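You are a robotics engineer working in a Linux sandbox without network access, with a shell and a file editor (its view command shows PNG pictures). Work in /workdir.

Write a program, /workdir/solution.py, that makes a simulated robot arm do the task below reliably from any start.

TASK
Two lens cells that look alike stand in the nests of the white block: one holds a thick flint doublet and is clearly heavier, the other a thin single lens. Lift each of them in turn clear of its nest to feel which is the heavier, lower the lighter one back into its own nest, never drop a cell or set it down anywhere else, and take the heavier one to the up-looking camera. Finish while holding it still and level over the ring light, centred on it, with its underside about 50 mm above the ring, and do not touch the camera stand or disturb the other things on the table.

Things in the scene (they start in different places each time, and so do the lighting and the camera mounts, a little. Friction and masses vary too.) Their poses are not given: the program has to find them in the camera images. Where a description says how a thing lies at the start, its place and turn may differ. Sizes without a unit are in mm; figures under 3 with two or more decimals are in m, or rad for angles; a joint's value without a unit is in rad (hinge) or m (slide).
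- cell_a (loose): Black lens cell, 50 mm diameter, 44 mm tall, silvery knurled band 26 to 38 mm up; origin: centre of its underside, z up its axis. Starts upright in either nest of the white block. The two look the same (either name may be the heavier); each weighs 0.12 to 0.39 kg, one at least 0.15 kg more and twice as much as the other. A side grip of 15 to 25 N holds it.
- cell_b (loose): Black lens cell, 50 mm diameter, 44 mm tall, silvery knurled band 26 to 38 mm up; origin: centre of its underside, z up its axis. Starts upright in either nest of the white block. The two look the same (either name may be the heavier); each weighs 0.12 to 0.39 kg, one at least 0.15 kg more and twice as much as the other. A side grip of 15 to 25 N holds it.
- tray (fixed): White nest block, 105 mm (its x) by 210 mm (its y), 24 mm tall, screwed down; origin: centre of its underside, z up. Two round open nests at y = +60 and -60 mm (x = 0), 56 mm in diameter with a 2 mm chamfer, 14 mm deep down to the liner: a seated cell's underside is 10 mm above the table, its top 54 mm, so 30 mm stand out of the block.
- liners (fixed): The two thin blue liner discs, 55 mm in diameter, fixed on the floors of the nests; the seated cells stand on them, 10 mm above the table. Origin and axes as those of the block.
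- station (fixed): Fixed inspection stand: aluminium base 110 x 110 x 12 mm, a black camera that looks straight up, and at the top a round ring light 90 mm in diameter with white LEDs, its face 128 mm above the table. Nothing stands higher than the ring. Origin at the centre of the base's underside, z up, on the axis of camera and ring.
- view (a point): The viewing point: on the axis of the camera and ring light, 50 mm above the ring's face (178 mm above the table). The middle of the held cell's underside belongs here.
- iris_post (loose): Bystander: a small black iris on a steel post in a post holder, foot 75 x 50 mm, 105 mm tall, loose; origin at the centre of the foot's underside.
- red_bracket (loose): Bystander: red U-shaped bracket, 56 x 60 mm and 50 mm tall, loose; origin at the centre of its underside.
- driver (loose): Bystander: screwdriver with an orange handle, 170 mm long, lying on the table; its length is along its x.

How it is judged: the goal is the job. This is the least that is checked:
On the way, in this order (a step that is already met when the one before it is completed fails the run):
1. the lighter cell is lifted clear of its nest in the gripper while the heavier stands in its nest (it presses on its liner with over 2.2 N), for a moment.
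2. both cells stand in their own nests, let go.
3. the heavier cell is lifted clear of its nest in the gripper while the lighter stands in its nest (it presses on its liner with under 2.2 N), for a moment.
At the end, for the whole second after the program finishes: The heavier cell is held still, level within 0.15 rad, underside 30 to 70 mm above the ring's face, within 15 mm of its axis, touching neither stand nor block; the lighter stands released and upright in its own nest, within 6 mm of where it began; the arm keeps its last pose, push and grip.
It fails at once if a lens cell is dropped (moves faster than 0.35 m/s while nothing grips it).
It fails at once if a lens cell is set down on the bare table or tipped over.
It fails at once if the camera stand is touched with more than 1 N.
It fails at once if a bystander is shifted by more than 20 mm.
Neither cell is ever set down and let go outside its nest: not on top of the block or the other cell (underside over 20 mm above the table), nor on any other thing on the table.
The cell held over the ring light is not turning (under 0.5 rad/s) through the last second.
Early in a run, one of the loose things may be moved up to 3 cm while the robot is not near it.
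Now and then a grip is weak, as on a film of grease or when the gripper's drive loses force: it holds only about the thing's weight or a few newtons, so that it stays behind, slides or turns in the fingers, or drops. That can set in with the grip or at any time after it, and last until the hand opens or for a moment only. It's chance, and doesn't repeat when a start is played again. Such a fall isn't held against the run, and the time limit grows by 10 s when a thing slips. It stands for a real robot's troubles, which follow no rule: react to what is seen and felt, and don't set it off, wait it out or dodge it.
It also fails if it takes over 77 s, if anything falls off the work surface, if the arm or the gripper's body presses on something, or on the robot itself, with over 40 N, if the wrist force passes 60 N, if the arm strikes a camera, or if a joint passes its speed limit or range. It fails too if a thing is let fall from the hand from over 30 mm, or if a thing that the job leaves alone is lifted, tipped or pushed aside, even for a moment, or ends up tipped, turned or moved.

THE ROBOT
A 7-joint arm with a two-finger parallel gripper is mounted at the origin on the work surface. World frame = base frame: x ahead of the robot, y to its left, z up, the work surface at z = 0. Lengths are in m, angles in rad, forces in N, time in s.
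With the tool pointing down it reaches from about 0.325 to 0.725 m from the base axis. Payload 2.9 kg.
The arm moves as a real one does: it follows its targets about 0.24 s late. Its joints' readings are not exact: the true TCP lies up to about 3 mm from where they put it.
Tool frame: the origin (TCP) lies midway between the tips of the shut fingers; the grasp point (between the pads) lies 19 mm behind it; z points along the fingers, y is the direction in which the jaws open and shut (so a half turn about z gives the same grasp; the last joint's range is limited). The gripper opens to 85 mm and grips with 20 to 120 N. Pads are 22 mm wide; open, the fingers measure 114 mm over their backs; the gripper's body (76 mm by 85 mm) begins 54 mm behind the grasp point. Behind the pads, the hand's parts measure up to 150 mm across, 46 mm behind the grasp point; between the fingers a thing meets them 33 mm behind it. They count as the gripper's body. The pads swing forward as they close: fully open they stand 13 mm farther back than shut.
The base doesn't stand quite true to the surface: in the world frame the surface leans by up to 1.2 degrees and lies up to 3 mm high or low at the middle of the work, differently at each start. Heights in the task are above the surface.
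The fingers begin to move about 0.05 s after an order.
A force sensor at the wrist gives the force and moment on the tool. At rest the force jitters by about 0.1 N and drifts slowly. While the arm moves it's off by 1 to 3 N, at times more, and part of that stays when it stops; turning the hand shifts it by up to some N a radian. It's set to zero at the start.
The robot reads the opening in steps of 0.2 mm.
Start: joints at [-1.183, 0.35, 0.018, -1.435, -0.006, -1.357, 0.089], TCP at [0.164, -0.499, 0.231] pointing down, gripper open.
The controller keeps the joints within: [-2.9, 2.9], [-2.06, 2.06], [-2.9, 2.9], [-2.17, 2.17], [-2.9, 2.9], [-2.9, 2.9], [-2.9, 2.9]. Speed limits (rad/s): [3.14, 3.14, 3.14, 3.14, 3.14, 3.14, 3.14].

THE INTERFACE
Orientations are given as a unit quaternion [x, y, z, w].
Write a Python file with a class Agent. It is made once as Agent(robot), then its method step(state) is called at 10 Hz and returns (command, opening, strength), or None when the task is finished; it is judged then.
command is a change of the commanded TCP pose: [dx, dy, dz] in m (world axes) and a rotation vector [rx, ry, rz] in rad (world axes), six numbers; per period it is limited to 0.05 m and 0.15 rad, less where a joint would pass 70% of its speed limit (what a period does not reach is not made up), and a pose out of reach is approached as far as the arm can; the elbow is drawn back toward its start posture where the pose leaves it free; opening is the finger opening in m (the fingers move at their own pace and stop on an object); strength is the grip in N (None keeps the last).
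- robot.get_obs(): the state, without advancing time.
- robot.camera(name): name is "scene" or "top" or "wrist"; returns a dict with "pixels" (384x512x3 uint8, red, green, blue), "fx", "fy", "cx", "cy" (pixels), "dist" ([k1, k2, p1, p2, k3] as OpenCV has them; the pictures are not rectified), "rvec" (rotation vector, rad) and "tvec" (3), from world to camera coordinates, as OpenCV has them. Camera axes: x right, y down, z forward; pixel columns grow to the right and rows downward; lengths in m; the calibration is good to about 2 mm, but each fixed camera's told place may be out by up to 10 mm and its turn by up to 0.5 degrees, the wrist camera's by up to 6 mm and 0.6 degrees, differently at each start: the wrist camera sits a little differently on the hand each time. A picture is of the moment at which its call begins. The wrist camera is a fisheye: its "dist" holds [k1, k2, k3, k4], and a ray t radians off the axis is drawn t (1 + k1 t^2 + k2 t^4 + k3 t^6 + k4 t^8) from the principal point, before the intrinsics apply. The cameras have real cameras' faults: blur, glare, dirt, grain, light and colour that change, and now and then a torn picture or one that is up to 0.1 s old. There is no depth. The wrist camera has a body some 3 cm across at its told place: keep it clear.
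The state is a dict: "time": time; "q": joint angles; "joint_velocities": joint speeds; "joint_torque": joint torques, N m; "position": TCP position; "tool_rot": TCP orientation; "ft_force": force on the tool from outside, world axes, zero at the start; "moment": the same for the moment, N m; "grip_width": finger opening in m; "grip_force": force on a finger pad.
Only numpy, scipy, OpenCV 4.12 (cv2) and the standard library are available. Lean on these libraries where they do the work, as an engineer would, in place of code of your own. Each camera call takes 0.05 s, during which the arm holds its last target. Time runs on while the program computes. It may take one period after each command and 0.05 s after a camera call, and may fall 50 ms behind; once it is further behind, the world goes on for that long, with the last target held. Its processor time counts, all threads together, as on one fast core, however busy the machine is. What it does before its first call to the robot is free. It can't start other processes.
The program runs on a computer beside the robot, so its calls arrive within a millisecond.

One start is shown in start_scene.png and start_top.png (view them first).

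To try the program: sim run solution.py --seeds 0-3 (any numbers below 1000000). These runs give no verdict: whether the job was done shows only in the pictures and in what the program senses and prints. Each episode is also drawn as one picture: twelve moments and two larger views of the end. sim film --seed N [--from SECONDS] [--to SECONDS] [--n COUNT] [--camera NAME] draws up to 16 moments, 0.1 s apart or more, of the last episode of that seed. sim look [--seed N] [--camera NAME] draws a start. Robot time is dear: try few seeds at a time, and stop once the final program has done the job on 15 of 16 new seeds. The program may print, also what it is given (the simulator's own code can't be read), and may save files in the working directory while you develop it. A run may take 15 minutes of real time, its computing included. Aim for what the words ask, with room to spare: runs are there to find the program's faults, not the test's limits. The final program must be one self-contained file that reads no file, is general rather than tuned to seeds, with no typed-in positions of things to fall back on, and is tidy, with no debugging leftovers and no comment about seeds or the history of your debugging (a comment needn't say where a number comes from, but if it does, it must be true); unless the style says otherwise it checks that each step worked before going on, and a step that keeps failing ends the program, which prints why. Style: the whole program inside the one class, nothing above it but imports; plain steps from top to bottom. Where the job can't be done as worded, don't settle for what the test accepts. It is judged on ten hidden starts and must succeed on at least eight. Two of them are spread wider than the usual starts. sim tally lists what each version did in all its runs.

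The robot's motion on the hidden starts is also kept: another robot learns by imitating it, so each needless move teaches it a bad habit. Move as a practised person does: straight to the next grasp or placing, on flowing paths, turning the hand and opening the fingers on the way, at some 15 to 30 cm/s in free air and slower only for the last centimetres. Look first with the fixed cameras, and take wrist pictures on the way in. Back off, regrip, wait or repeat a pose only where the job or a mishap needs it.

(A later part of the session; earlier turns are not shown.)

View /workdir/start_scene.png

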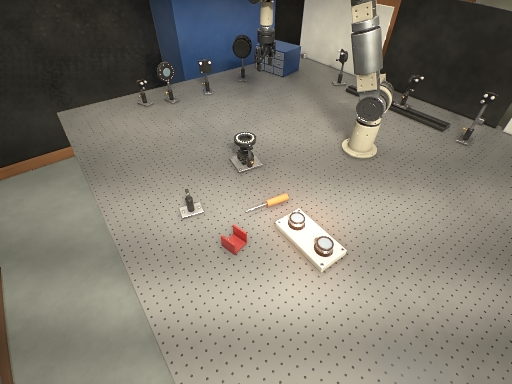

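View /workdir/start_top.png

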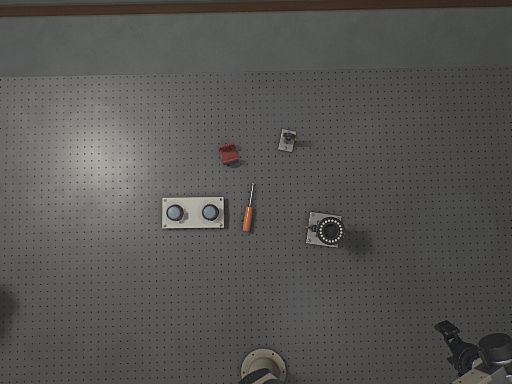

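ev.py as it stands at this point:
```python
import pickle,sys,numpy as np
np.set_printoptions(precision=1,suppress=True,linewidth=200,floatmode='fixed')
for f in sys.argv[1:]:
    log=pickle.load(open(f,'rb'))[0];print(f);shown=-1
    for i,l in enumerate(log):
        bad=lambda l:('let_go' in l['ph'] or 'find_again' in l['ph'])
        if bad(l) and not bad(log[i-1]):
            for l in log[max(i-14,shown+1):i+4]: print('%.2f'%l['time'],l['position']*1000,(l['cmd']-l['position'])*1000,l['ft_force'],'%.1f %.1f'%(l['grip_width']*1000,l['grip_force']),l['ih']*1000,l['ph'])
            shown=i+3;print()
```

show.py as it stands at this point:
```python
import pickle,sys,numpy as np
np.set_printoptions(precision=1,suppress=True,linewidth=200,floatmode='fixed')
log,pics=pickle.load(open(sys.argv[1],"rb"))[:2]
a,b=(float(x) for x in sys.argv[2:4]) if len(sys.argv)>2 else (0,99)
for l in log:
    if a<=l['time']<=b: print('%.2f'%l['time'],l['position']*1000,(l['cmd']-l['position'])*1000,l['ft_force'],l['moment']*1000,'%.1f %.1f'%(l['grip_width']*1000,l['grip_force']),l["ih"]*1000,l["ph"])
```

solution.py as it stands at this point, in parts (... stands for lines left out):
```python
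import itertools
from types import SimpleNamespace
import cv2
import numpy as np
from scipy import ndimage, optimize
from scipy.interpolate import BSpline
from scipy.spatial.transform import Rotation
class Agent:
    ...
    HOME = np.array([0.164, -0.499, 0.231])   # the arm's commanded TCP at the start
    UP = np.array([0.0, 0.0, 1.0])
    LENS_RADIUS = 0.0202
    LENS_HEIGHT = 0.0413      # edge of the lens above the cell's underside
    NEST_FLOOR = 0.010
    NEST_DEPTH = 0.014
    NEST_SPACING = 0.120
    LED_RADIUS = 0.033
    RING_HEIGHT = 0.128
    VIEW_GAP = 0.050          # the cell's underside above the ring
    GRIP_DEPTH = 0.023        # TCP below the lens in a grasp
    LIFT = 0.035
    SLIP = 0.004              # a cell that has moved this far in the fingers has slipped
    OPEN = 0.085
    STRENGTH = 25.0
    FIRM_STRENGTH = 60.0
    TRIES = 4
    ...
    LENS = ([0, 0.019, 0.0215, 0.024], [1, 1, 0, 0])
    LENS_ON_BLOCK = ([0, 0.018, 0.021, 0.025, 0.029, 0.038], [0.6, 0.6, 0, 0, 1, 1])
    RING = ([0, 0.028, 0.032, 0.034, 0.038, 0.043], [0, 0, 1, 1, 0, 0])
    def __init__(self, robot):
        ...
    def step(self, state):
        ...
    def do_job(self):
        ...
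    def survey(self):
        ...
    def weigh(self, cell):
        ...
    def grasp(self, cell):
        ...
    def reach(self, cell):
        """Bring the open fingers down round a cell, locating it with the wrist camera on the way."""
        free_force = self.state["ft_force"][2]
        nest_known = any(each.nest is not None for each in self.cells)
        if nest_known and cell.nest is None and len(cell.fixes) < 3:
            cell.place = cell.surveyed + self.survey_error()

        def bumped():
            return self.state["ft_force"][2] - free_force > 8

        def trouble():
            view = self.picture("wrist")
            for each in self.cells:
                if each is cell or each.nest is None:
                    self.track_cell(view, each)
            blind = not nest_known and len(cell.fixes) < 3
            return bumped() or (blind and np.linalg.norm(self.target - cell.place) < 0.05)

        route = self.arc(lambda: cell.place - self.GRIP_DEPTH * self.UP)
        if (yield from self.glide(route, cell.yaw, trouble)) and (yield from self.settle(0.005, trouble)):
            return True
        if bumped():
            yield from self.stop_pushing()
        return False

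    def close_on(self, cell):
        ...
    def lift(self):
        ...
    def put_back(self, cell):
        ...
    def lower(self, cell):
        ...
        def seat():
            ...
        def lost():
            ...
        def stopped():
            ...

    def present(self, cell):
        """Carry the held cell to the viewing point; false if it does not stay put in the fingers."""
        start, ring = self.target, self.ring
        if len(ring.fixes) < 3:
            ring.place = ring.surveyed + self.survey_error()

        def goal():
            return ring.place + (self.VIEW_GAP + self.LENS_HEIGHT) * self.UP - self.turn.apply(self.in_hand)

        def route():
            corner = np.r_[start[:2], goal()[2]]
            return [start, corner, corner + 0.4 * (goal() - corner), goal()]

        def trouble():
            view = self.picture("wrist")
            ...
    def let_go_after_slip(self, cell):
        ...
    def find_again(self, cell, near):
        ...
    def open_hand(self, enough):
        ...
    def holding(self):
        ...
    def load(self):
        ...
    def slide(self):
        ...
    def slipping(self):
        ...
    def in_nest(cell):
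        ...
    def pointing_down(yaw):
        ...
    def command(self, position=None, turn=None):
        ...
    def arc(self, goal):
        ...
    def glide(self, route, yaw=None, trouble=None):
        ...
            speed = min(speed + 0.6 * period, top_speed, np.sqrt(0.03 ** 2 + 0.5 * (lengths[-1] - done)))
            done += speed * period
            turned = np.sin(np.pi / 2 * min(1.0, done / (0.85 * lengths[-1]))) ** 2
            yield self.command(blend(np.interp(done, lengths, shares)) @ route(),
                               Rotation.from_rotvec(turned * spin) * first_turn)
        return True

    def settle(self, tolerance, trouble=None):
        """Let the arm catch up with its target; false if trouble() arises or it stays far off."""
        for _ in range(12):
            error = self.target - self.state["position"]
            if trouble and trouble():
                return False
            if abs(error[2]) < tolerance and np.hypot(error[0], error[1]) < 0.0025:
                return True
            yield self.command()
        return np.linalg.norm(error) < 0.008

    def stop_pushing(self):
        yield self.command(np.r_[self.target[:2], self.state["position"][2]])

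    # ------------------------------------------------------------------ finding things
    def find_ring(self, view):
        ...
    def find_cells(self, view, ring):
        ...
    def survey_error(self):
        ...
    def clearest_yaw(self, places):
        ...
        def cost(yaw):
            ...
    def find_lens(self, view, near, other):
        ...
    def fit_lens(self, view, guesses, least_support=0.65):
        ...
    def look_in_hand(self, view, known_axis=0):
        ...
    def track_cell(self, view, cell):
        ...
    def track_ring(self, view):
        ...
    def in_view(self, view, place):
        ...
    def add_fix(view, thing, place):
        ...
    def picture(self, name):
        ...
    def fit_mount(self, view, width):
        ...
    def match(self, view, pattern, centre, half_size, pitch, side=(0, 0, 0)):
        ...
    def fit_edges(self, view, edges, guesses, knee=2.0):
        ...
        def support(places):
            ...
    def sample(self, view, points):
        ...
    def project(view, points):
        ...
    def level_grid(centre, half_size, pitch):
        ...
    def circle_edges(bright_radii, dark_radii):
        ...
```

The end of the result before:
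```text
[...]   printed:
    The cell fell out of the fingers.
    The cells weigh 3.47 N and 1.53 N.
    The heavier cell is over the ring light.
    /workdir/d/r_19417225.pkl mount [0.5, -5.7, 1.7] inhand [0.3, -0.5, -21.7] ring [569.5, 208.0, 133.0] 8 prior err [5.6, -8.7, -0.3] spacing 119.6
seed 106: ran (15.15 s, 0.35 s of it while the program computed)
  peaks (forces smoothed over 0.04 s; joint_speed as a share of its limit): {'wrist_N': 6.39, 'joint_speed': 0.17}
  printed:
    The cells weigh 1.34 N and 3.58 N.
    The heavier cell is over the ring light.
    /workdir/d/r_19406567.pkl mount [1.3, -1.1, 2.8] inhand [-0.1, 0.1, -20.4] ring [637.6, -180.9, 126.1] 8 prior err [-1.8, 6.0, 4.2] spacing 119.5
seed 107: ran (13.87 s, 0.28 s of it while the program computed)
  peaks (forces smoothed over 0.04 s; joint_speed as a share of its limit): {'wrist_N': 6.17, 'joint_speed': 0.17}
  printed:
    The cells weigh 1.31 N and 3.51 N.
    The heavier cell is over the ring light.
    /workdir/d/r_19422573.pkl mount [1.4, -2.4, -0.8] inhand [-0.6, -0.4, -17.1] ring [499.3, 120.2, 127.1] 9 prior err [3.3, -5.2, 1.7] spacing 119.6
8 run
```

```bash
cd /workdir; python3 ev.py d/r_19390024.pkl d/r_19417225.pkl; python3 show.py d/r_19416866.pkl 11.5 30;  python3 show.py d/r_19422573.pkl 7 30
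```

```bash
cd /workdir; cp $(ls -t pics/film_*_107.png | head -1) m.png
```

View /workdir/m.png

```text
d/r_19390024.pkl
8.20 [539.2 125.2  75.7] [  3.3  31.7 -44.3] [-1.5  0.3  1.2] 85.0 0.0 [  2.8  -0.1 -23.0] weigh/grasp/reach/glide
8.35 [540.1 143.1  61.7] [  2.2  14.2 -35.6] [-1.1  0.2  0.3] 85.0 0.0 [  2.8  -0.1 -23.0] weigh/grasp/reach/glide
8.50 [541.9 153.0  45.2] [  0.5   4.2 -19.1] [-0.2  0.9  0.3] 85.0 0.0 [  2.8  -0.1 -23.0] weigh/grasp/reach/settle
8.65 [543.7 158.1  34.8] [-1.4 -0.9 -8.8] [-0.3  0.6 -0.9] 85.0 0.0 [  2.8  -0.1 -23.0] weigh/grasp/reach/settle
8.80 [543.5 157.7  29.8] [-1.2 -0.4 -3.7] [-0.3  0.7 -0.3] 85.0 0.0 [  2.8  -0.1 -23.0] weigh/grasp/close_on
8.95 [543.1 157.0  27.8] [-0.7  0.2 -1.7] [-0.6  0.4  0.2] 79.4 0.0 [  2.8  -0.1 -23.0] weigh/grasp/close_on
9.05 [542.9 156.6  27.2] [-0.6  0.6 -1.1] [-0.1  0.5  0.2] 65.8 0.0 [  2.8  -0.1 -23.0] weigh/grasp/close_on
9.15 [542.5 156.8  26.8] [-0.2  0.4 -0.8] [-1.1  2.1 -1.5] 51.1 0.2 [  2.8  -0.1 -23.0] weigh/grasp/close_on
9.25 [542.4 156.9  27.0] [-0.1  0.3  5.1] [-0.6  0.5  3.8] 49.1 26.8 [ -0.4  -0.3 -21.3] weigh/lift/glide
9.40 [541.7 156.9  26.4] [ 0.6  0.4 17.6] [-0.3  0.2  1.8] 49.1 27.2 [ -0.4  -0.3 -21.3] weigh/lift/glide
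9.50 [541.1 156.7  26.4] [ 1.2  0.6 27.4] [ 0.4  0.5 -0.8] 49.3 18.2 [ -0.4  -0.3 -21.3] weigh/lift/glide
9.60 [538.2 155.8  27.8] [ 4.2  1.4 32.7] [-1.7  0.0 -2.2] 49.3 15.2 [ -0.4  -0.3 -21.3] weigh/lift/glide
9.70 [539.3 156.0  36.8] [ 3.1  1.3 24.2] [-0.6  1.5 -0.8] 49.3 11.5 [ -0.4  -0.3 -21.3] weigh/lift/glide
9.80 [540.8 156.3  47.1] [ 1.5  0.9 14.0] [-1.1  0.3 -0.3] 48.4 10.8 [ -0.4  -0.3 -21.3] weigh/lift/settle
9.90 [541.7 157.0  54.3] [0.7 0.2 6.7] [-0.1  1.0  0.4] 33.3 0.0 [ -0.4  -0.3 -21.3] weigh/let_go_after_slip/find_again/open_hand
10.05 [541.7 157.2  59.0] [0.6 0.0 2.1] [-0.4  0.5 -0.0] 23.2 0.0 [ -0.4  -0.3 -21.3] weigh/let_go_after_slip/find_again/open_hand
10.15 [541.7 157.3  60.1] [ 0.6 -0.0  0.9] [-0.4  0.6  0.3] 38.1 0.0 [ -0.4  -0.3 -21.3] weigh/let_go_after_slip/find_again/open_hand
10.25 [541.7 157.3  60.7] [ 0.6 -0.1  0.4] [-0.7  0.4 -0.0] 53.0 0.0 [ -0.4  -0.3 -21.3] weigh/let_go_after_slip/find_again/open_hand

d/r_19417225.pkl
3.14 [ 488.9 -313.2   38.8] [ 2.5  3.9 -1.2] [-0.3 -0.5 -0.3] 85.0 0.0 [0.0 0.0 0.0] weigh/grasp/reach/settle
3.29 [ 488.8 -311.4   37.9] [ 2.6  2.1 -0.3] [-0.1 -0.3 -0.1] 85.0 0.0 [0.0 0.0 0.0] weigh/grasp/reach/settle
3.44 [ 491.3 -306.7   37.1] [ 0.1 -2.6  0.5] [-0.6  0.2  0.1] 85.0 0.0 [0.0 0.0 0.0] weigh/grasp/reach/settle
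3.59 [ 491.7 -304.4   36.5] [-0.3 -4.9  1.1] [-0.2  0.2  0.1] 85.0 0.0 [0.0 0.0 0.0] weigh/grasp/reach/settle
3.74 [ 492.0 -305.1   37.0] [-0.6 -4.2  0.5] [-0.3  0.1  0.1] 85.0 0.0 [0.0 0.0 0.0] weigh/grasp/reach/settle
3.89 [ 491.2 -307.5   37.5] [ 0.2 -1.7  0.1] [-0.4 -0.2  0.2] 85.0 0.0 [0.0 0.0 0.0] weigh/grasp/close_on
4.04 [ 490.0 -310.2   37.7] [ 1.4  0.9 -0.1] [-0.5  0.1  0.1] 79.4 0.0 [0.0 0.0 0.0] weigh/grasp/close_on
4.14 [ 488.9 -312.0   37.7] [ 2.5  2.8 -0.2] [-0.5 -0.2 -0.2] 65.8 0.0 [0.0 0.0 0.0] weigh/grasp/close_on
4.24 [ 489.1 -311.2   38.0] [ 2.3  2.0 -0.4] [-0.1  1.5  1.1] 51.1 0.4 [0.0 0.0 0.0] weigh/grasp/close_on
4.34 [ 490.1 -309.8   38.2] [1.3 0.5 5.4] [-0.8 -0.6  2.0] 48.9 27.0 [  0.4  -0.4 -18.7] weigh/lift/glide
4.49 [ 490.1 -309.8   38.1] [ 1.3  0.5 17.4] [-0.9 -0.7  0.9] 48.9 27.0 [  0.4  -0.4 -18.7] weigh/lift/glide
4.59 [ 490.7 -309.6   38.6] [ 0.7  0.4 26.7] [-0.2 -0.5 -1.0] 49.7 7.4 [  0.4  -0.4 -18.7] weigh/lift/glide
4.69 [ 490.2 -308.9   41.1] [ 1.2 -0.4 30.9] [-0.3 -0.6 -1.8] 49.7 7.0 [  0.4  -0.4 -18.7] weigh/lift/glide
4.79 [ 490.4 -308.8   49.5] [ 1.0 -0.5 23.0] [-0.4 -0.5 -0.7] 49.7 4.1 [  0.4  -0.4 -18.7] weigh/lift/glide
4.89 [ 491.2 -308.9   59.3] [ 0.2 -0.4 13.3] [-0.5  0.2 -0.1] 41.7 0.0 [0.4 0.4 2.1] weigh/let_go_after_slip/find_again/open_hand
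5.04 [ 491.4 -308.9   68.1] [-0.0 -0.4  4.4] [-0.6  0.3  0.1] 31.8 0.0 [0.4 0.4 2.1] weigh/let_go_after_slip/find_again/open_hand
5.14 [ 491.2 -309.0   70.5] [ 0.2 -0.3  2.0] [-0.3  0.5  0.0] 46.7 0.0 [0.4 0.4 2.1] weigh/let_go_after_slip/find_again/open_hand
5.24 [ 491.0 -309.0   71.7] [ 0.4 -0.3  0.9] [-0.3 -0.1  0.0] 61.4 0.0 [0.4 0.4 2.1] weigh/let_go_after_slip/find_again/open_hand

11.57 [ 597.2 -242.6   52.1] [-41.7 -66.4  27.2] [0.1 0.6 0.2] [ 31.7 -28.0 -13.2] 85.0 0.0 [ -0.2  -0.5 -17.0] grasp/reach/glide
11.72 [ 586.6 -263.0   70.3] [-44.0 -65.3  -5.8] [-0.1  0.1  0.6] [ 9.8 13.2 -7.3] 85.0 0.0 [ -0.2  -0.5 -17.0] grasp/reach/glide
11.87 [ 572.1 -291.8   79.8] [-34.4 -43.9 -34.6] [-0.1  0.6  0.8] [-11.6 -10.9  -8.5] 85.0 0.0 [ -0.2  -0.5 -17.0] grasp/reach/glide
12.02 [ 553.0 -316.7   74.9] [-14.7 -19.5 -42.8] [-1.9  0.2  0.6] [ 2.8  4.9 -2.7] 85.0 0.0 [ -0.2  -0.5 -17.0] grasp/reach/glide
12.17 [ 541.0 -334.3   63.5] [ -3.2  -2.5 -34.1] [-1.2 -0.5 -0.8] [-58.0  61.8  -8.8] 85.0 0.0 [ -0.2  -0.5 -17.0] grasp/reach/glide
12.32 [ 541.4 -331.9   45.7] [ -3.6  -4.9 -16.4] [-0.1 -0.2 -0.7] [-37.8  29.6  -7.5] 85.0 0.0 [ -0.2  -0.5 -17.0] grasp/reach/settle
12.47 [ 542.1 -329.8   35.5] [-4.3 -7.0 -6.2] [-0.1  0.8  0.4] [ 40.7 -18.6 -11.4] 85.0 0.0 [ -0.2  -0.5 -17.0] grasp/reach/settle
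12.62 [ 539.1 -334.2   31.6] [-1.3 -2.6 -2.3] [-0.0  0.0  0.3] [-10.9   7.2  -5.2] 85.0 0.0 [ -0.2  -0.5 -17.0] grasp/reach/settle
12.77 [ 537.6 -336.3   30.3] [ 0.1 -0.5 -1.0] [-0.2  0.4  0.1] [  3.2   3.7 -11.3] 85.0 0.0 [ -0.2  -0.5 -17.0] grasp/close_on
12.92 [ 537.4 -336.6   29.9] [ 0.3 -0.3 -0.5] [0.1 0.4 0.2] [ 9.4  0.5 -7.6] 79.4 0.0 [ -0.2  -0.5 -17.0] grasp/close_on
13.02 [ 537.5 -336.4   29.7] [ 0.3 -0.4 -0.4] [0.1 0.4 0.1] [  5.7   1.1 -10.5] 65.8 0.0 [ -0.2  -0.5 -17.0] grasp/close_on
13.12 [ 537.6 -336.3   29.7] [ 0.2 -0.5 -0.4] [-0.5 -1.1  1.5] [-224.7  118.5   -4.8] 51.1 0.5 [ -0.2  -0.5 -17.0] grasp/close_on
13.22 [ 537.9 -336.4   30.0] [-0.2 -0.2 12.8] [0.0 0.2 5.9] [-10.9  54.6  -9.4] 48.9 27.0 [  0.0  -0.7 -20.7] present/glide
13.42 [ 537.8 -336.4   29.6] [-1.0 -1.5 26.7] [ 0.4  0.4 -0.5] [ 27.2 -60.5  -6.5] 49.7 7.6 [  0.0  -0.7 -20.9] let_go_after_slip/put_back/lower/glide
13.62 [ 533.8 -334.9   31.1] [ 3.1 -2.8 37.2] [-0.1  0.8 -4.3] [57.1 -4.3 -4.1] 48.9 27.3 [  0.0  -0.3 -17.0] let_go_after_slip/put_back/lower/glide
13.77 [ 533.6 -336.8   43.5] [ 3.3 -0.8 18.8] [-0.0  0.3 -3.2] [  9.6 -31.9 -12.6] 48.9 27.3 [  0.0  -0.3 -17.0] let_go_after_slip/put_back/lower/glide
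13.87 [ 534.3 -338.1   53.4] [2.6 0.5 0.5] [-0.6  0.6 -2.0] [  8.1  12.4 -10.5] 48.9 27.3 [  0.0  -0.3 -17.0] let_go_after_slip/put_back/lower/glide
13.97 [ 535.6 -338.4   59.5] [ 1.3  0.8 -9.2] [ 0.0  0.3 -2.7] [-2.2 -5.9 -8.8] 48.9 27.3 [  0.0  -0.3 -17.0] let_go_after_slip/put_back/lower/glide
14.07 [ 535.7 -338.0   59.5] [ 1.2  0.3 -9.2] [-0.0  0.6 -3.7] [22.2  0.0 -6.4] 48.9 27.3 [  0.0  -0.3 -17.0] let_go_after_slip/put_back/lower
14.17 [ 536.7 -338.5   59.5] [ 0.2  0.8 -9.2] [ 0.1  0.7 -3.5] [  5.2 -24.5  -5.3] 48.9 27.3 [  0.0  -0.3 -17.0] let_go_after_slip/put_back/lower
14.27 [ 538.6 -339.5   59.5] [-1.8  1.8 -9.2] [ 0.2  0.3 -2.1] [-15.1 -23.1 -10.1] 48.9 27.3 [  0.0  -0.3 -17.0] let_go_after_slip/put_back/lower
14.37 [ 537.9 -338.9   56.4] [-1.0  1.3 -6.2] [-0.2  0.3 -3.2] [21.0  4.3 -6.0] 48.9 27.3 [  0.0  -0.3 -17.0] let_go_after_slip/put_back/lower
14.47 [ 537.2 -338.5   53.9] [-0.3  0.8 -8.7] [ 0.0  0.5 -3.1] [15.5  6.8 -7.4] 48.9 27.3 [  0.0  -0.3 -17.0] let_go_after_slip/put_back/lower
14.57 [ 536.8 -338.2   52.4] [  0.1   0.6 -12.1] [ 0.1  0.4 -2.7] [14.1 12.4 -2.5] 48.9 27.3 [  0.0  -0.3 -17.0] let_go_after_slip/put_back/lower
14.67 [ 536.7 -338.1   50.0] [  0.2   0.4 -14.7] [-0.6  0.5 -2.3] [18.6  2.8 -1.9] 48.9 27.3 [  0.0  -0.3 -17.0] let_go_after_slip/put_back/lower
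14.77 [ 536.6 -337.9   46.2] [  0.3   0.2 -13.9] [-0.4  0.5 -3.1] [10.6  5.0 -0.6] 48.9 27.3 [  0.0  -0.3 -17.0] let_go_after_slip/put_back/lower
14.87 [ 536.5 -337.6   41.7] [ 0.4 -0.0 -9.5] [-0.0  0.3 -2.8] [ 5.9  5.6 -8.3] 48.9 27.3 [  0.0  -0.3 -17.0] let_go_after_slip/put_back/lower
14.97 [ 536.5 -337.4   37.6] [ 0.4 -0.2 -5.3] [-0.3  0.6 -3.5] [11.2  0.4 -6.0] 48.9 27.3 [  0.0  -0.3 -17.0] let_go_after_slip/put_back/lower
15.07 [ 536.5 -337.3   34.9] [ 0.4 -0.3 -2.6] [-0.1  0.4 -3.2] [-2.2  7.0 -3.8] 48.9 27.3 [  0.0  -0.3 -17.0] let_go_after_slip/put_back/lower
15.17 [ 536.9 -336.9   33.6] [ 0.0 -0.7 -1.3] [ 0.1  0.4 -3.2] [12.2  1.0 -3.1] 48.9 27.3 [  0.0  -0.2 -16.9] let_go_after_slip/put_back/open_hand
15.32 [ 536.9 -337.3   33.2] [ 0.0 -0.4 -1.0] [0.0 0.3 0.3] [  3.2  -2.7 -13.8] 54.7 0.0 [  0.0  -0.2 -16.9] let_go_after_slip/put_back/open_hand
15.42 [ 536.8 -337.5   33.2] [ 0.2  0.8 -5.7] [-0.3  0.6 -0.2] [12.2  9.9 -4.2] 69.0 0.0 [  0.0  -0.2 -16.9] grasp/reach/glide
15.57 [ 537.0 -337.7   33.4] [-0.1  1.0 -5.9] [0.2 0.1 0.8] [ 5.1  3.6 -4.4] 85.0 0.0 [  0.0  -0.2 -16.9] grasp/reach/settle
15.72 [ 536.7 -337.0   30.4] [ 0.3  0.3 -2.9] [-0.3  0.3  0.0] [10.8  5.9 -6.1] 85.0 0.0 [  0.0  -0.2 -16.9] grasp/close_on
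15.87 [ 536.6 -336.7   28.6] [ 0.4 -0.1 -1.1] [-0.2  0.2  0.1] [  3.5   4.5 -14.8] 79.4 0.0 [  0.0  -0.2 -16.9] grasp/close_on
15.97 [ 536.6 -336.6   28.2] [ 0.4 -0.1 -0.7] [-0.2  0.4  0.1] [ 4.1  3.1 -5.6] 65.8 0.0 [  0.0  -0.2 -16.9] grasp/close_on
16.07 [ 536.6 -336.6   28.0] [ 0.4 -0.1 -0.5] [-0.2  0.4  0.1] [ 7.6  3.4 -4.3] 51.1 0.0 [  0.0  -0.2 -16.9] grasp/close_on
16.17 [ 537.0 -336.9   28.2] [-0.1  0.4 12.8] [0.0 0.4 4.0] [113.5  -3.9  -2.6] 48.9 27.0 [  2.5  -0.6 -22.1] present/glide
16.37 [ 537.0 -336.9   28.2] [-0.2  1.9 39.8] [-0.1  0.3  3.6] [42.2 -9.6 -3.5] 48.9 27.0 [  2.5  -0.6 -22.2] present/glide
16.52 [ 534.1 -335.4   28.4] [ 2.1  6.9 79.4] [-0.3 -0.4 -3.7] [  3.0 -43.3  -2.4] 48.9 26.5 [  2.5  -0.7 -22.2] present/glide
16.67 [ 532.7 -335.3   46.9] [  2.2  21.6 100.3] [-0.2 -0.1 -4.9] [-23.1 -15.0  -3.3] 48.9 26.8 [  2.5  -0.6 -22.0] present/glide
16.82 [ 533.2 -333.3   78.8] [-0.8 46.5 99.9] [ 0.9  1.4 -3.7] [-50.3 -85.6  -6.0] 48.9 26.8 [  2.5  -0.6 -22.1] present/glide
16.97 [ 531.1 -326.5  115.3] [-2.3 78.1 78.8] [ 1.7 -0.9 -1.5] [-14.4 -28.1  -5.6] 48.9 26.8 [  2.5  -0.7 -22.4] present/glide
17.12 [ 529.1 -307.2  150.2] [ -4.2 100.4  45.2] [-1.0  0.2 -3.4] [ -2.2  83.7 -10.7] 48.9 26.8 [  2.5  -0.7 -22.4] present/glide
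17.27 [ 531.2 -278.6  178.4] [-10.1 113.5  17.2] [ 1.3  0.3 -2.6] [-26.4 -24.5  -6.6] 48.9 26.8 [  2.5  -0.7 -22.3] present/glide
17.42 [ 527.5 -240.0  190.2] [-10.2 116.5   5.3] [ 1.2  0.7 -2.9] [  5.1 -19.2  -9.8] 48.9 26.8 [  2.5  -0.7 -22.3] present/glide
17.57 [ 523.4 -197.3  194.5] [-10.0 115.4   1.1] [-0.5  0.2 -4.2] [-19.2  29.5  -8.9] 48.9 26.8 [  2.5  -0.8 -22.3] present/glide
17.72 [ 520.8 -153.2  196.0] [-11.1 112.9  -0.3] [-0.4  2.1 -4.4] [141.5 -52.7  -3.6] 48.9 26.8 [  2.5  -0.8 -22.2] present/glide
17.87 [ 516.5 -113.2  196.5] [-10.7 114.4  -0.6] [-0.4 -0.1 -3.8] [-9.8 -3.8 -7.3] 48.9 26.8 [  2.5  -0.9 -22.0] present/glide
18.02 [513.0 -70.6 196.7] [-10.9 113.4  -0.8] [ 1.1  0.9 -3.7] [ 40.6 -31.8  -6.3] 48.9 26.8 [  2.5  -0.9 -22.0] present/glide
18.17 [509.1 -30.1 196.8] [-10.7 114.5  -0.7] [-2.0  0.8 -3.4] [-6.4 -2.7 -9.6] 48.9 26.8 [  2.5  -0.8 -21.8] present/glide
18.32 [505.4  11.9 197.0] [-10.3 108.3  -0.8] [-0.7  1.2 -2.8] [ 71.5   6.9 -13.4] 48.9 26.8 [  2.5  -0.9 -21.8] present/glide
18.47 [501.6  51.9 197.1] [-9.2 98.1 -1.0] [-0.1 -1.4 -2.7] [ 21.6   1.2 -12.9] 48.9 26.8 [  2.5  -0.9 -21.8] present/glide
18.62 [497.7  92.0 197.3] [-7.5 81.6 -1.2] [-0.2  0.9 -3.5] [146.3  21.5  -6.4] 48.9 26.8 [  2.5  -0.9 -21.8] present/glide
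18.77 [492.9 125.1 197.8] [-6.2 75.5  1.1] [-2.0  0.7 -3.2] [114.1  46.0 -11.9] 48.9 26.8 [  2.5  -0.8 -21.7] present/glide
18.92 [490.0 153.0 198.2] [-4.0 54.6  1.6] [-0.5  1.6 -3.1] [59.5 22.8 -6.5] 48.9 26.8 [  2.5  -0.8 -21.7] present/glide
19.07 [487.3 178.0 199.6] [-1.4 29.5  0.2] [-1.2  1.1 -4.7] [46.5 16.7 -9.9] 48.9 26.8 [  2.5  -0.8 -21.7] present
19.22 [486.4 197.2 200.5] [-0.4 10.3 -0.7] [ 0.1  0.9 -3.0] [ 49.0 -24.7  -7.5] 48.9 26.8 [  2.5  -0.8 -21.7] present
19.37 [485.2 205.8 200.3] [ 0.8  1.8 -0.5] [-0.6  1.3 -3.1] [ 82.8  17.3 -12.1] 48.9 26.8 [  2.5  -0.8 -21.7] present
19.52 [485.7 206.5 200.2] [ 0.3  1.1 -0.4] [-0.4  0.4 -3.3] [25.0  6.9 -6.3] 48.9 26.8 [  2.5  -0.8 -21.7] 
7.08 [ 560.6 -327.5   49.8] [-9.8 73.9 33.0] [-0.4  1.3 -0.4] [-20.9  10.8 -21.9] 85.0 0.0 [  1.4  -0.3 -20.0] weigh/grasp/reach/glide
7.22 [ 561.9 -308.9   72.9] [-14.9  79.3  -4.0] [ 2.2  1.1 -0.2] [  -6.2 -104.0  -18.0] 85.0 0.0 [  1.4  -0.3 -20.0] weigh/grasp/reach/glide
7.38 [ 556.2 -276.7   81.0] [-10.9  53.6 -29.0] [-0.2  1.3  0.5] [ 11.9   6.5 -27.6] 85.0 0.0 [  1.4  -0.3 -20.0] weigh/grasp/reach/glide
7.53 [ 552.9 -246.7   76.5] [ -7.7  28.3 -42.8] [1.1 0.9 1.0] [ 24.9   7.8 -23.6] 85.0 0.0 [  1.4  -0.3 -20.0] weigh/grasp/reach/glide
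7.67 [ 550.6 -227.4   64.0] [ -5.5   9.6 -34.3] [ 0.9  1.6 -0.4] [ 19.9 -12.0 -25.2] 85.0 0.0 [  1.4  -0.3 -20.0] weigh/grasp/reach/glide
7.83 [ 548.5 -221.8   51.6] [ -3.4   4.0 -21.9] [ 1.0 -0.3  0.3] [ 13.7  -8.9 -21.3] 85.0 0.0 [  1.4  -0.3 -20.0] weigh/grasp/reach/settle
7.97 [ 546.2 -219.3   39.3] [-1.1  1.5 -9.6] [ 0.9  0.9 -0.1] [  9.7   8.5 -22.5] 85.0 0.0 [  1.4  -0.3 -20.0] weigh/grasp/reach/settle
8.12 [ 545.0 -219.0   33.5] [ 0.1  1.2 -3.7] [0.5 0.3 0.0] [  6.2   0.2 -17.6] 85.0 0.0 [  1.4  -0.3 -20.0] weigh/grasp/close_on
8.28 [ 544.1 -220.1   31.3] [ 1.0  2.3 -1.6] [ 0.3  0.6 -0.2] [ -0.9  -1.8 -30.7] 79.4 0.0 [  1.4  -0.3 -20.0] weigh/grasp/close_on
8.38 [ 543.3 -221.5   30.6] [ 1.8  3.7 -0.9] [ 0.6  0.3 -0.3] [  6.3  -5.5 -17.6] 65.8 0.0 [  1.4  -0.3 -20.0] weigh/grasp/close_on
8.47 [ 543.9 -220.6   30.4] [ 1.2  2.8 -0.7] [1.5 1.2 1.5] [177.5 -87.6 -30.2] 51.1 0.5 [  1.4  -0.3 -20.0] weigh/grasp/close_on
8.57 [ 544.4 -219.6   30.6] [0.7 1.8 5.1] [0.7 0.3 2.2] [-25.4 -46.7 -27.9] 48.9 27.0 [ -0.6  -0.4 -21.4] weigh/lift/glide
8.72 [ 544.4 -219.6   30.6] [ 0.7  1.7 17.1] [ 0.4 -0.9  4.6] [-244.6   21.9  -33.1] 48.9 27.2 [ -0.6  -0.4 -21.4] weigh/lift/glide
8.82 [ 544.4 -219.1   30.6] [ 0.7  1.3 26.8] [ 0.8 -1.3  4.8] [-337.7   14.3  -23.3] 48.9 27.3 [ -0.6  -0.4 -21.4] weigh/lift/glide
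8.93 [ 542.0 -216.3   31.1] [ 3.1 -1.6 33.1] [ 3.3 -0.7 -6.3] [-277.7 -629.9   -9.6] 48.9 26.7 [ -0.6  -0.4 -21.4] weigh/lift/glide
9.03 [ 542.4 -216.0   39.3] [ 2.7 -1.8 25.4] [ 2.1 -0.3 -3.9] [-207.7 -356.4  -27.2] 48.9 26.8 [ -0.6  -0.4 -21.4] weigh/lift/glide
9.12 [ 542.6 -215.8   49.4] [ 2.5 -2.0 15.3] [-0.0  0.9 -3.6] [ 17.8  -0.3 -26.8] 48.9 26.8 [ -0.6  -0.4 -21.4] weigh/lift/settle
9.22 [ 543.6 -216.6   56.9] [ 1.5 -1.2  7.8] [ 0.6  0.7 -3.5] [-15.7 -29.3 -19.7] 48.9 26.8 [ -0.6  -0.4 -21.4] weigh/lift/settle
9.32 [ 544.0 -217.0   60.9] [ 1.1 -0.8  3.8] [ 0.7  0.9 -3.4] [ -4.5 -28.7 -21.8] 48.9 26.8 [ -0.6  -0.4 -21.4] weigh/lift/settle
9.43 [ 544.2 -217.2   62.9] [ 0.9 -0.6  1.8] [ 0.7  0.8 -3.4] [ -8.3 -24.9 -25.6] 48.9 26.8 [ -0.6  -0.4 -21.4] weigh
9.53 [ 544.3 -217.4   63.9] [ 0.8 -0.4  0.8] [ 0.9  0.9 -3.6] [ -9.5 -19.5 -26.8] 48.9 26.8 [ -0.6  -0.4 -21.4] weigh
9.62 [ 544.4 -217.5   64.4] [ 0.7 -0.3  0.3] [ 0.7  0.5 -3.6] [  1.0 -20.2 -18.7] 48.9 26.8 [ -0.6  -0.4 -21.4] weigh
9.72 [ 544.5 -217.6   64.6] [ 0.6 -0.2  0.1] [ 0.6  0.6 -3.7] [ -7.4 -27.5 -26.8] 48.9 26.8 [ -0.6  -0.4 -21.4] weigh
9.82 [ 544.6 -217.6   64.8] [ 0.6 -0.2 -0.1] [ 0.6  0.6 -3.8] [ -3.7 -24.6 -23.6] 48.9 26.8 [ -0.6  -0.4 -21.4] weigh
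9.93 [ 544.6 -217.7   64.9] [ 0.5  0.0 13.3] [ 0.5  0.6 -3.7] [ -4.9 -20.3 -21.8] 48.9 26.8 [ -0.6  -0.4 -21.4] present/glide
10.12 [ 544.6 -217.6   65.2] [ 0.3  1.6 39.9] [ 0.9  0.4 -4.3] [-14.9 -39.4 -22.6] 48.9 26.8 [ -0.6  -0.4 -21.4] present/glide
10.28 [ 544.4 -217.6   71.9] [-0.5  8.7 73.0] [ 0.7  0.6 -4.4] [ -8.3 -49.5 -24.9] 48.9 26.8 [ -0.6  -0.3 -21.5] present/glide
10.43 [ 544.1 -217.9   90.4] [-2.5 28.0 91.6] [ 0.5 -0.4 -4.7] [-67.6 -34.7 -24.5] 48.9 26.8 [ -0.6  -0.4 -21.4] present/glide
10.57 [ 544.3 -213.0  120.4] [-7.4 59.9 78.3] [ 0.8  0.7 -4.6] [ -9.4 -38.2 -36.9] 48.9 26.8 [ -0.6  -0.4 -21.4] present/glide
10.72 [ 543.1 -200.9  155.4] [-11.4  89.6  43.3] [ 1.7 -0.1 -2.2] [-68.0 -13.2 -16.2] 48.9 26.8 [ -0.6  -0.4 -21.3] present/glide
10.88 [ 540.5 -176.9  183.9] [-14.1 107.3  14.9] [ 1.5  0.3 -1.2] [-27.1  30.5 -17.1] 48.9 26.8 [ -0.6  -0.4 -21.3] present/glide
11.03 [ 538.7 -141.0  197.5] [-17.6 113.1   5.2] [ 1.8  2.0 -2.7] [-29.1 -16.5 -24.9] 48.7 29.2 [ -0.6  -0.4 -17.4] present/glide
11.18 [532.6 -98.4 201.0] [-16.5 110.7   2.0] [ 0.0  0.2 -4.1] [ -0.1   7.5 -30.0] 47.8 64.4 [ -0.6  -0.4 -17.1] present/glide
11.32 [527.1 -57.2 204.1] [-15.3 103.6  -1.2] [ 1.2  0.4 -4.2] [ -3.1  -9.2 -20.9] 47.8 64.4 [ -0.6  -0.3 -17.2] present/glide
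11.47 [521.8 -16.8 206.0] [-13.6  91.3  -3.2] [ 1.4  1.1 -4.4] [ 12.8  -4.0 -16.0] 47.8 64.4 [ -0.6  -0.3 -17.3] present/glide
11.62 [516.8  22.1 206.6] [-14.0  78.8  -6.3] [ 2.0  1.2 -3.2] [ 6.5 -0.8 -9.7] 47.8 64.4 [ -0.6  -0.4 -17.3] present/glide
11.78 [512.0  57.0 206.7] [-11.3  59.4  -6.4] [ 0.5  1.3 -3.5] [ 86.0 -22.7  -8.9] 47.8 64.4 [ -0.6  -0.4 -17.2] present/glide
11.93 [507.0  83.5 205.5] [-6.9 35.9 -4.2] [ 0.5  1.3 -3.6] [  3.4   6.7 -15.6] 47.8 64.4 [ -0.6  -0.4 -17.1] present/glide
12.07 [503.0 106.3 204.3] [-2.8 13.1 -3.1] [ 0.1  1.5 -4.9] [120.5  -2.1 -15.8] 47.8 64.4 [ -0.6  -0.4 -17.1] present
12.22 [500.8 116.2 204.0] [-0.6  3.2 -2.8] [ 0.4  1.6 -4.0] [ 41.4  -3.0 -21.9] 47.8 64.4 [ -0.6  -0.4 -17.0] present
12.38 [499.9 119.0 204.0] [ 0.3  0.3 -2.8] [ 0.5  1.2 -3.5] [ 13.4  -0.1 -13.2] 47.8 64.4 [ -0.6  -0.4 -17.1] present
12.53 [499.4 118.3 203.0] [ 0.8  1.0 -1.8] [ 0.9  0.6 -3.6] [  1.9 -10.8  -6.4] 47.8 64.4 [ -0.6  -0.4 -17.1]
```

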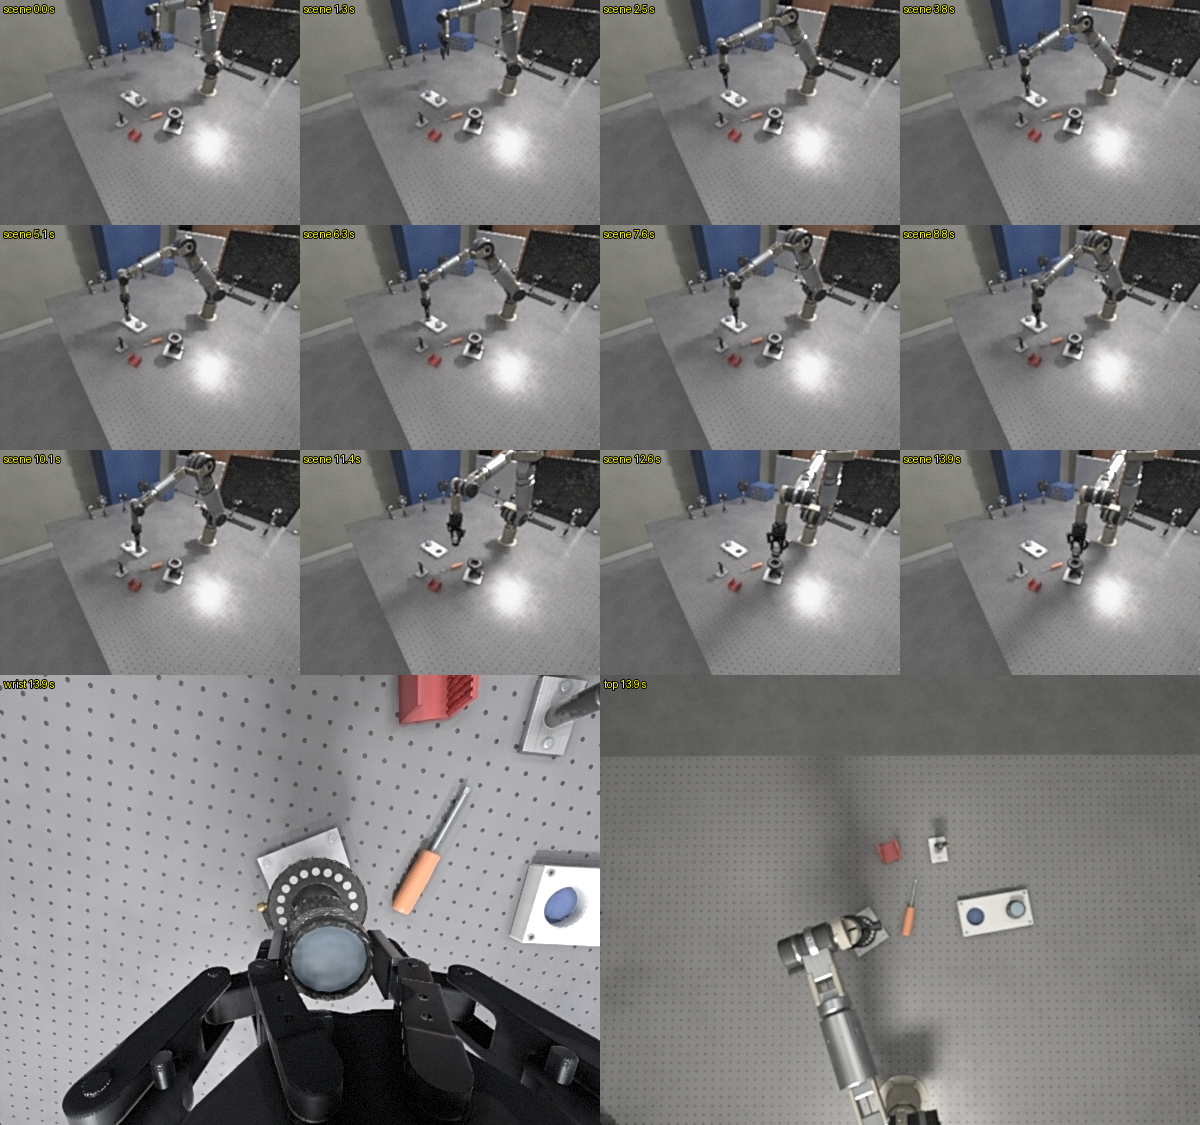

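```bash
cd /workdir; python3 - <<'E'
s=open('solution.py').read()
def rep(a,b):
    global s
    assert s.count(a)==1,a
    s=s.replace(a,b)
rep('''        route = self.arc(lambda: cell.place - self.GRIP_DEPTH * self.UP)
        if (yield from self.glide(route, cell.yaw, trouble)) and (yield from self.settle(0.005, trouble)):
''','''        if (yield from self.glide(self.arc(goal), cell.yaw, trouble)) and (yield from self.settle(0.005, trouble, goal)):
''')
rep('''        def bumped():''','''        def goal():
            return cell.place - self.GRIP_DEPTH * self.UP

        def bumped():''')
rep('''    def settle(self, tolerance, trouble=None):
        """Let the arm catch up with its target; false if trouble() arises or it stays far off."""
        for _ in range(12):
            error = self.target - self.state["position"]
            if trouble and trouble():
                return False
            if abs(error[2]) < tolerance and np.hypot(error[0], error[1]) < 0.0025:
                return True
            yield self.command()
''','''    def settle(self, tolerance, trouble=None, goal=None):
        """Let the arm catch up with its target, or with goal(); false if trouble() arises or it stays far off."""
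        for _ in range(12):
            if trouble and trouble():
                return False
            aim = goal() if goal else self.target
            error = aim - self.state["position"]
            if abs(error[2]) < tolerance and np.hypot(error[0], error[1]) < 0.0025:
                return True
            yield self.command(aim)
''')
open('solution.py','w').write(s)
E
cat > inj.py <<'E'

Base2=Agent
class Agent(Base2):
    n=0
    def step(s,st):
        o=super().step(st)
        if o is not None and s.log[-1]['ph'].startswith('present') or 0<s.n<99:
            if s.n==0: s.at=5+int(abs(s.ring.surveyed[0])*4000)%9
            s.n+=1
            if s.n==s.at: print('INJECT',st['time'],st['position'])
            if o is not None and s.at<=s.n<s.at+1: o=(o[0],0.055,o[2])
        return o
E
cat solution.py devtail.py inj.py > devinj.py; sim run devinj.py --seeds 100,101,102,106 
```

```text
seed 100: ran (16.56 s, 0.91 s of it while the program computed)
  peaks (forces smoothed over 0.04 s; joint_speed as a share of its limit): {'wrist_N': 6.11, 'joint_speed': 0.16}
  printed:
    The cells weigh 1.43 N and 3.77 N.
    INJECT 11.8167 [0.58896432 0.02426428 0.19841292]
    The cell fell out of the fingers.
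    Giving up: the cell is not to be seen standing upright.
    /workdir/d/r_19489964.pkl mount [5.3, -0.1, 1.8] inhand [0.5, -0.7, -15.4] ring [562.4, 129.5, 128.5] 3 prior err [2.8, -4.2, -1.5] spacing 119.8
seed 101: ran (17.26 s, 1.06 s of it while the program computed)
  peaks (forces smoothed over 0.04 s; joint_speed as a share of its limit): {'wrist_N': 7.23, 'joint_speed': 0.19}
  printed:
    The cells weigh 0.88 N and 3.51 N.
    INJECT 12.15 [0.41004922 0.20335701 0.17162229]
    The cell fell out of the fingers.
    Giving up: the cell is not to be seen standing upright.
    /workdir/d/r_19489120.pkl mount [3.6, -1.1, 2.7] inhand [0.9, -0.2, -15.3] ring [502.6, -202.2, 122.1] 0 prior err [0.0, 0.0, 0.0] spacing 119.6
seed 102: ran (15.87 s, 0.72 s of it while the program computed)
  peaks (forces smoothed over 0.04 s; joint_speed as a share of its limit): {'wrist_N': 6.95, 'joint_speed': 0.19}
  printed:
    The cells weigh 1.46 N and 3.54 N.
    INJECT 10.7833 [ 0.48113529 -0.03840769  0.18890174]
    The cell fell out of the fingers.
    Giving up: the cell is not to be seen standing upright.
    /workdir/d/r_19490900.pkl mount [-0.8, 0.2, -5.2] inhand [0.5, -0.9, -13.4] ring [521.4, 224.7, 125.2] 2 prior err [0.0, 0.0, 0.0] spacing 120.0
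seed 106: ran (24.77 s, 0.72 s of it while the program computed)
  peaks (forces smoothed over 0.04 s; joint_speed as a share of its limit): {'wrist_N': 6.22, 'joint_speed': 0.29}
  printed:
    The cells weigh 1.16 N and 3.36 N.
    INJECT 12.1 [0.55154972 0.23432646 0.12157444]
    The cell slipped in the fingers; putting it down for a new grip.
    The cell fell out of the fingers.
    The heavier cell is over the ring light.
    /workdir/d/r_19508539.pkl mount [1.4, -1.0, 2.7] inhand [0.8, -0.2, -24.0] ring [637.7, -181.0, 126.1] 8 prior err [-1.9, 6.1, 4.0] spacing 119.5
seed 100 drawn, picture: /workdir/pics/film_31_100.png
seed 101 drawn, picture: /workdir/pics/film_31_101.png
seed 102 drawn, picture: /workdir/pics/film_31_102.png
seed 106 drawn, picture: /workdir/pics/film_31_106.png
4 run
```

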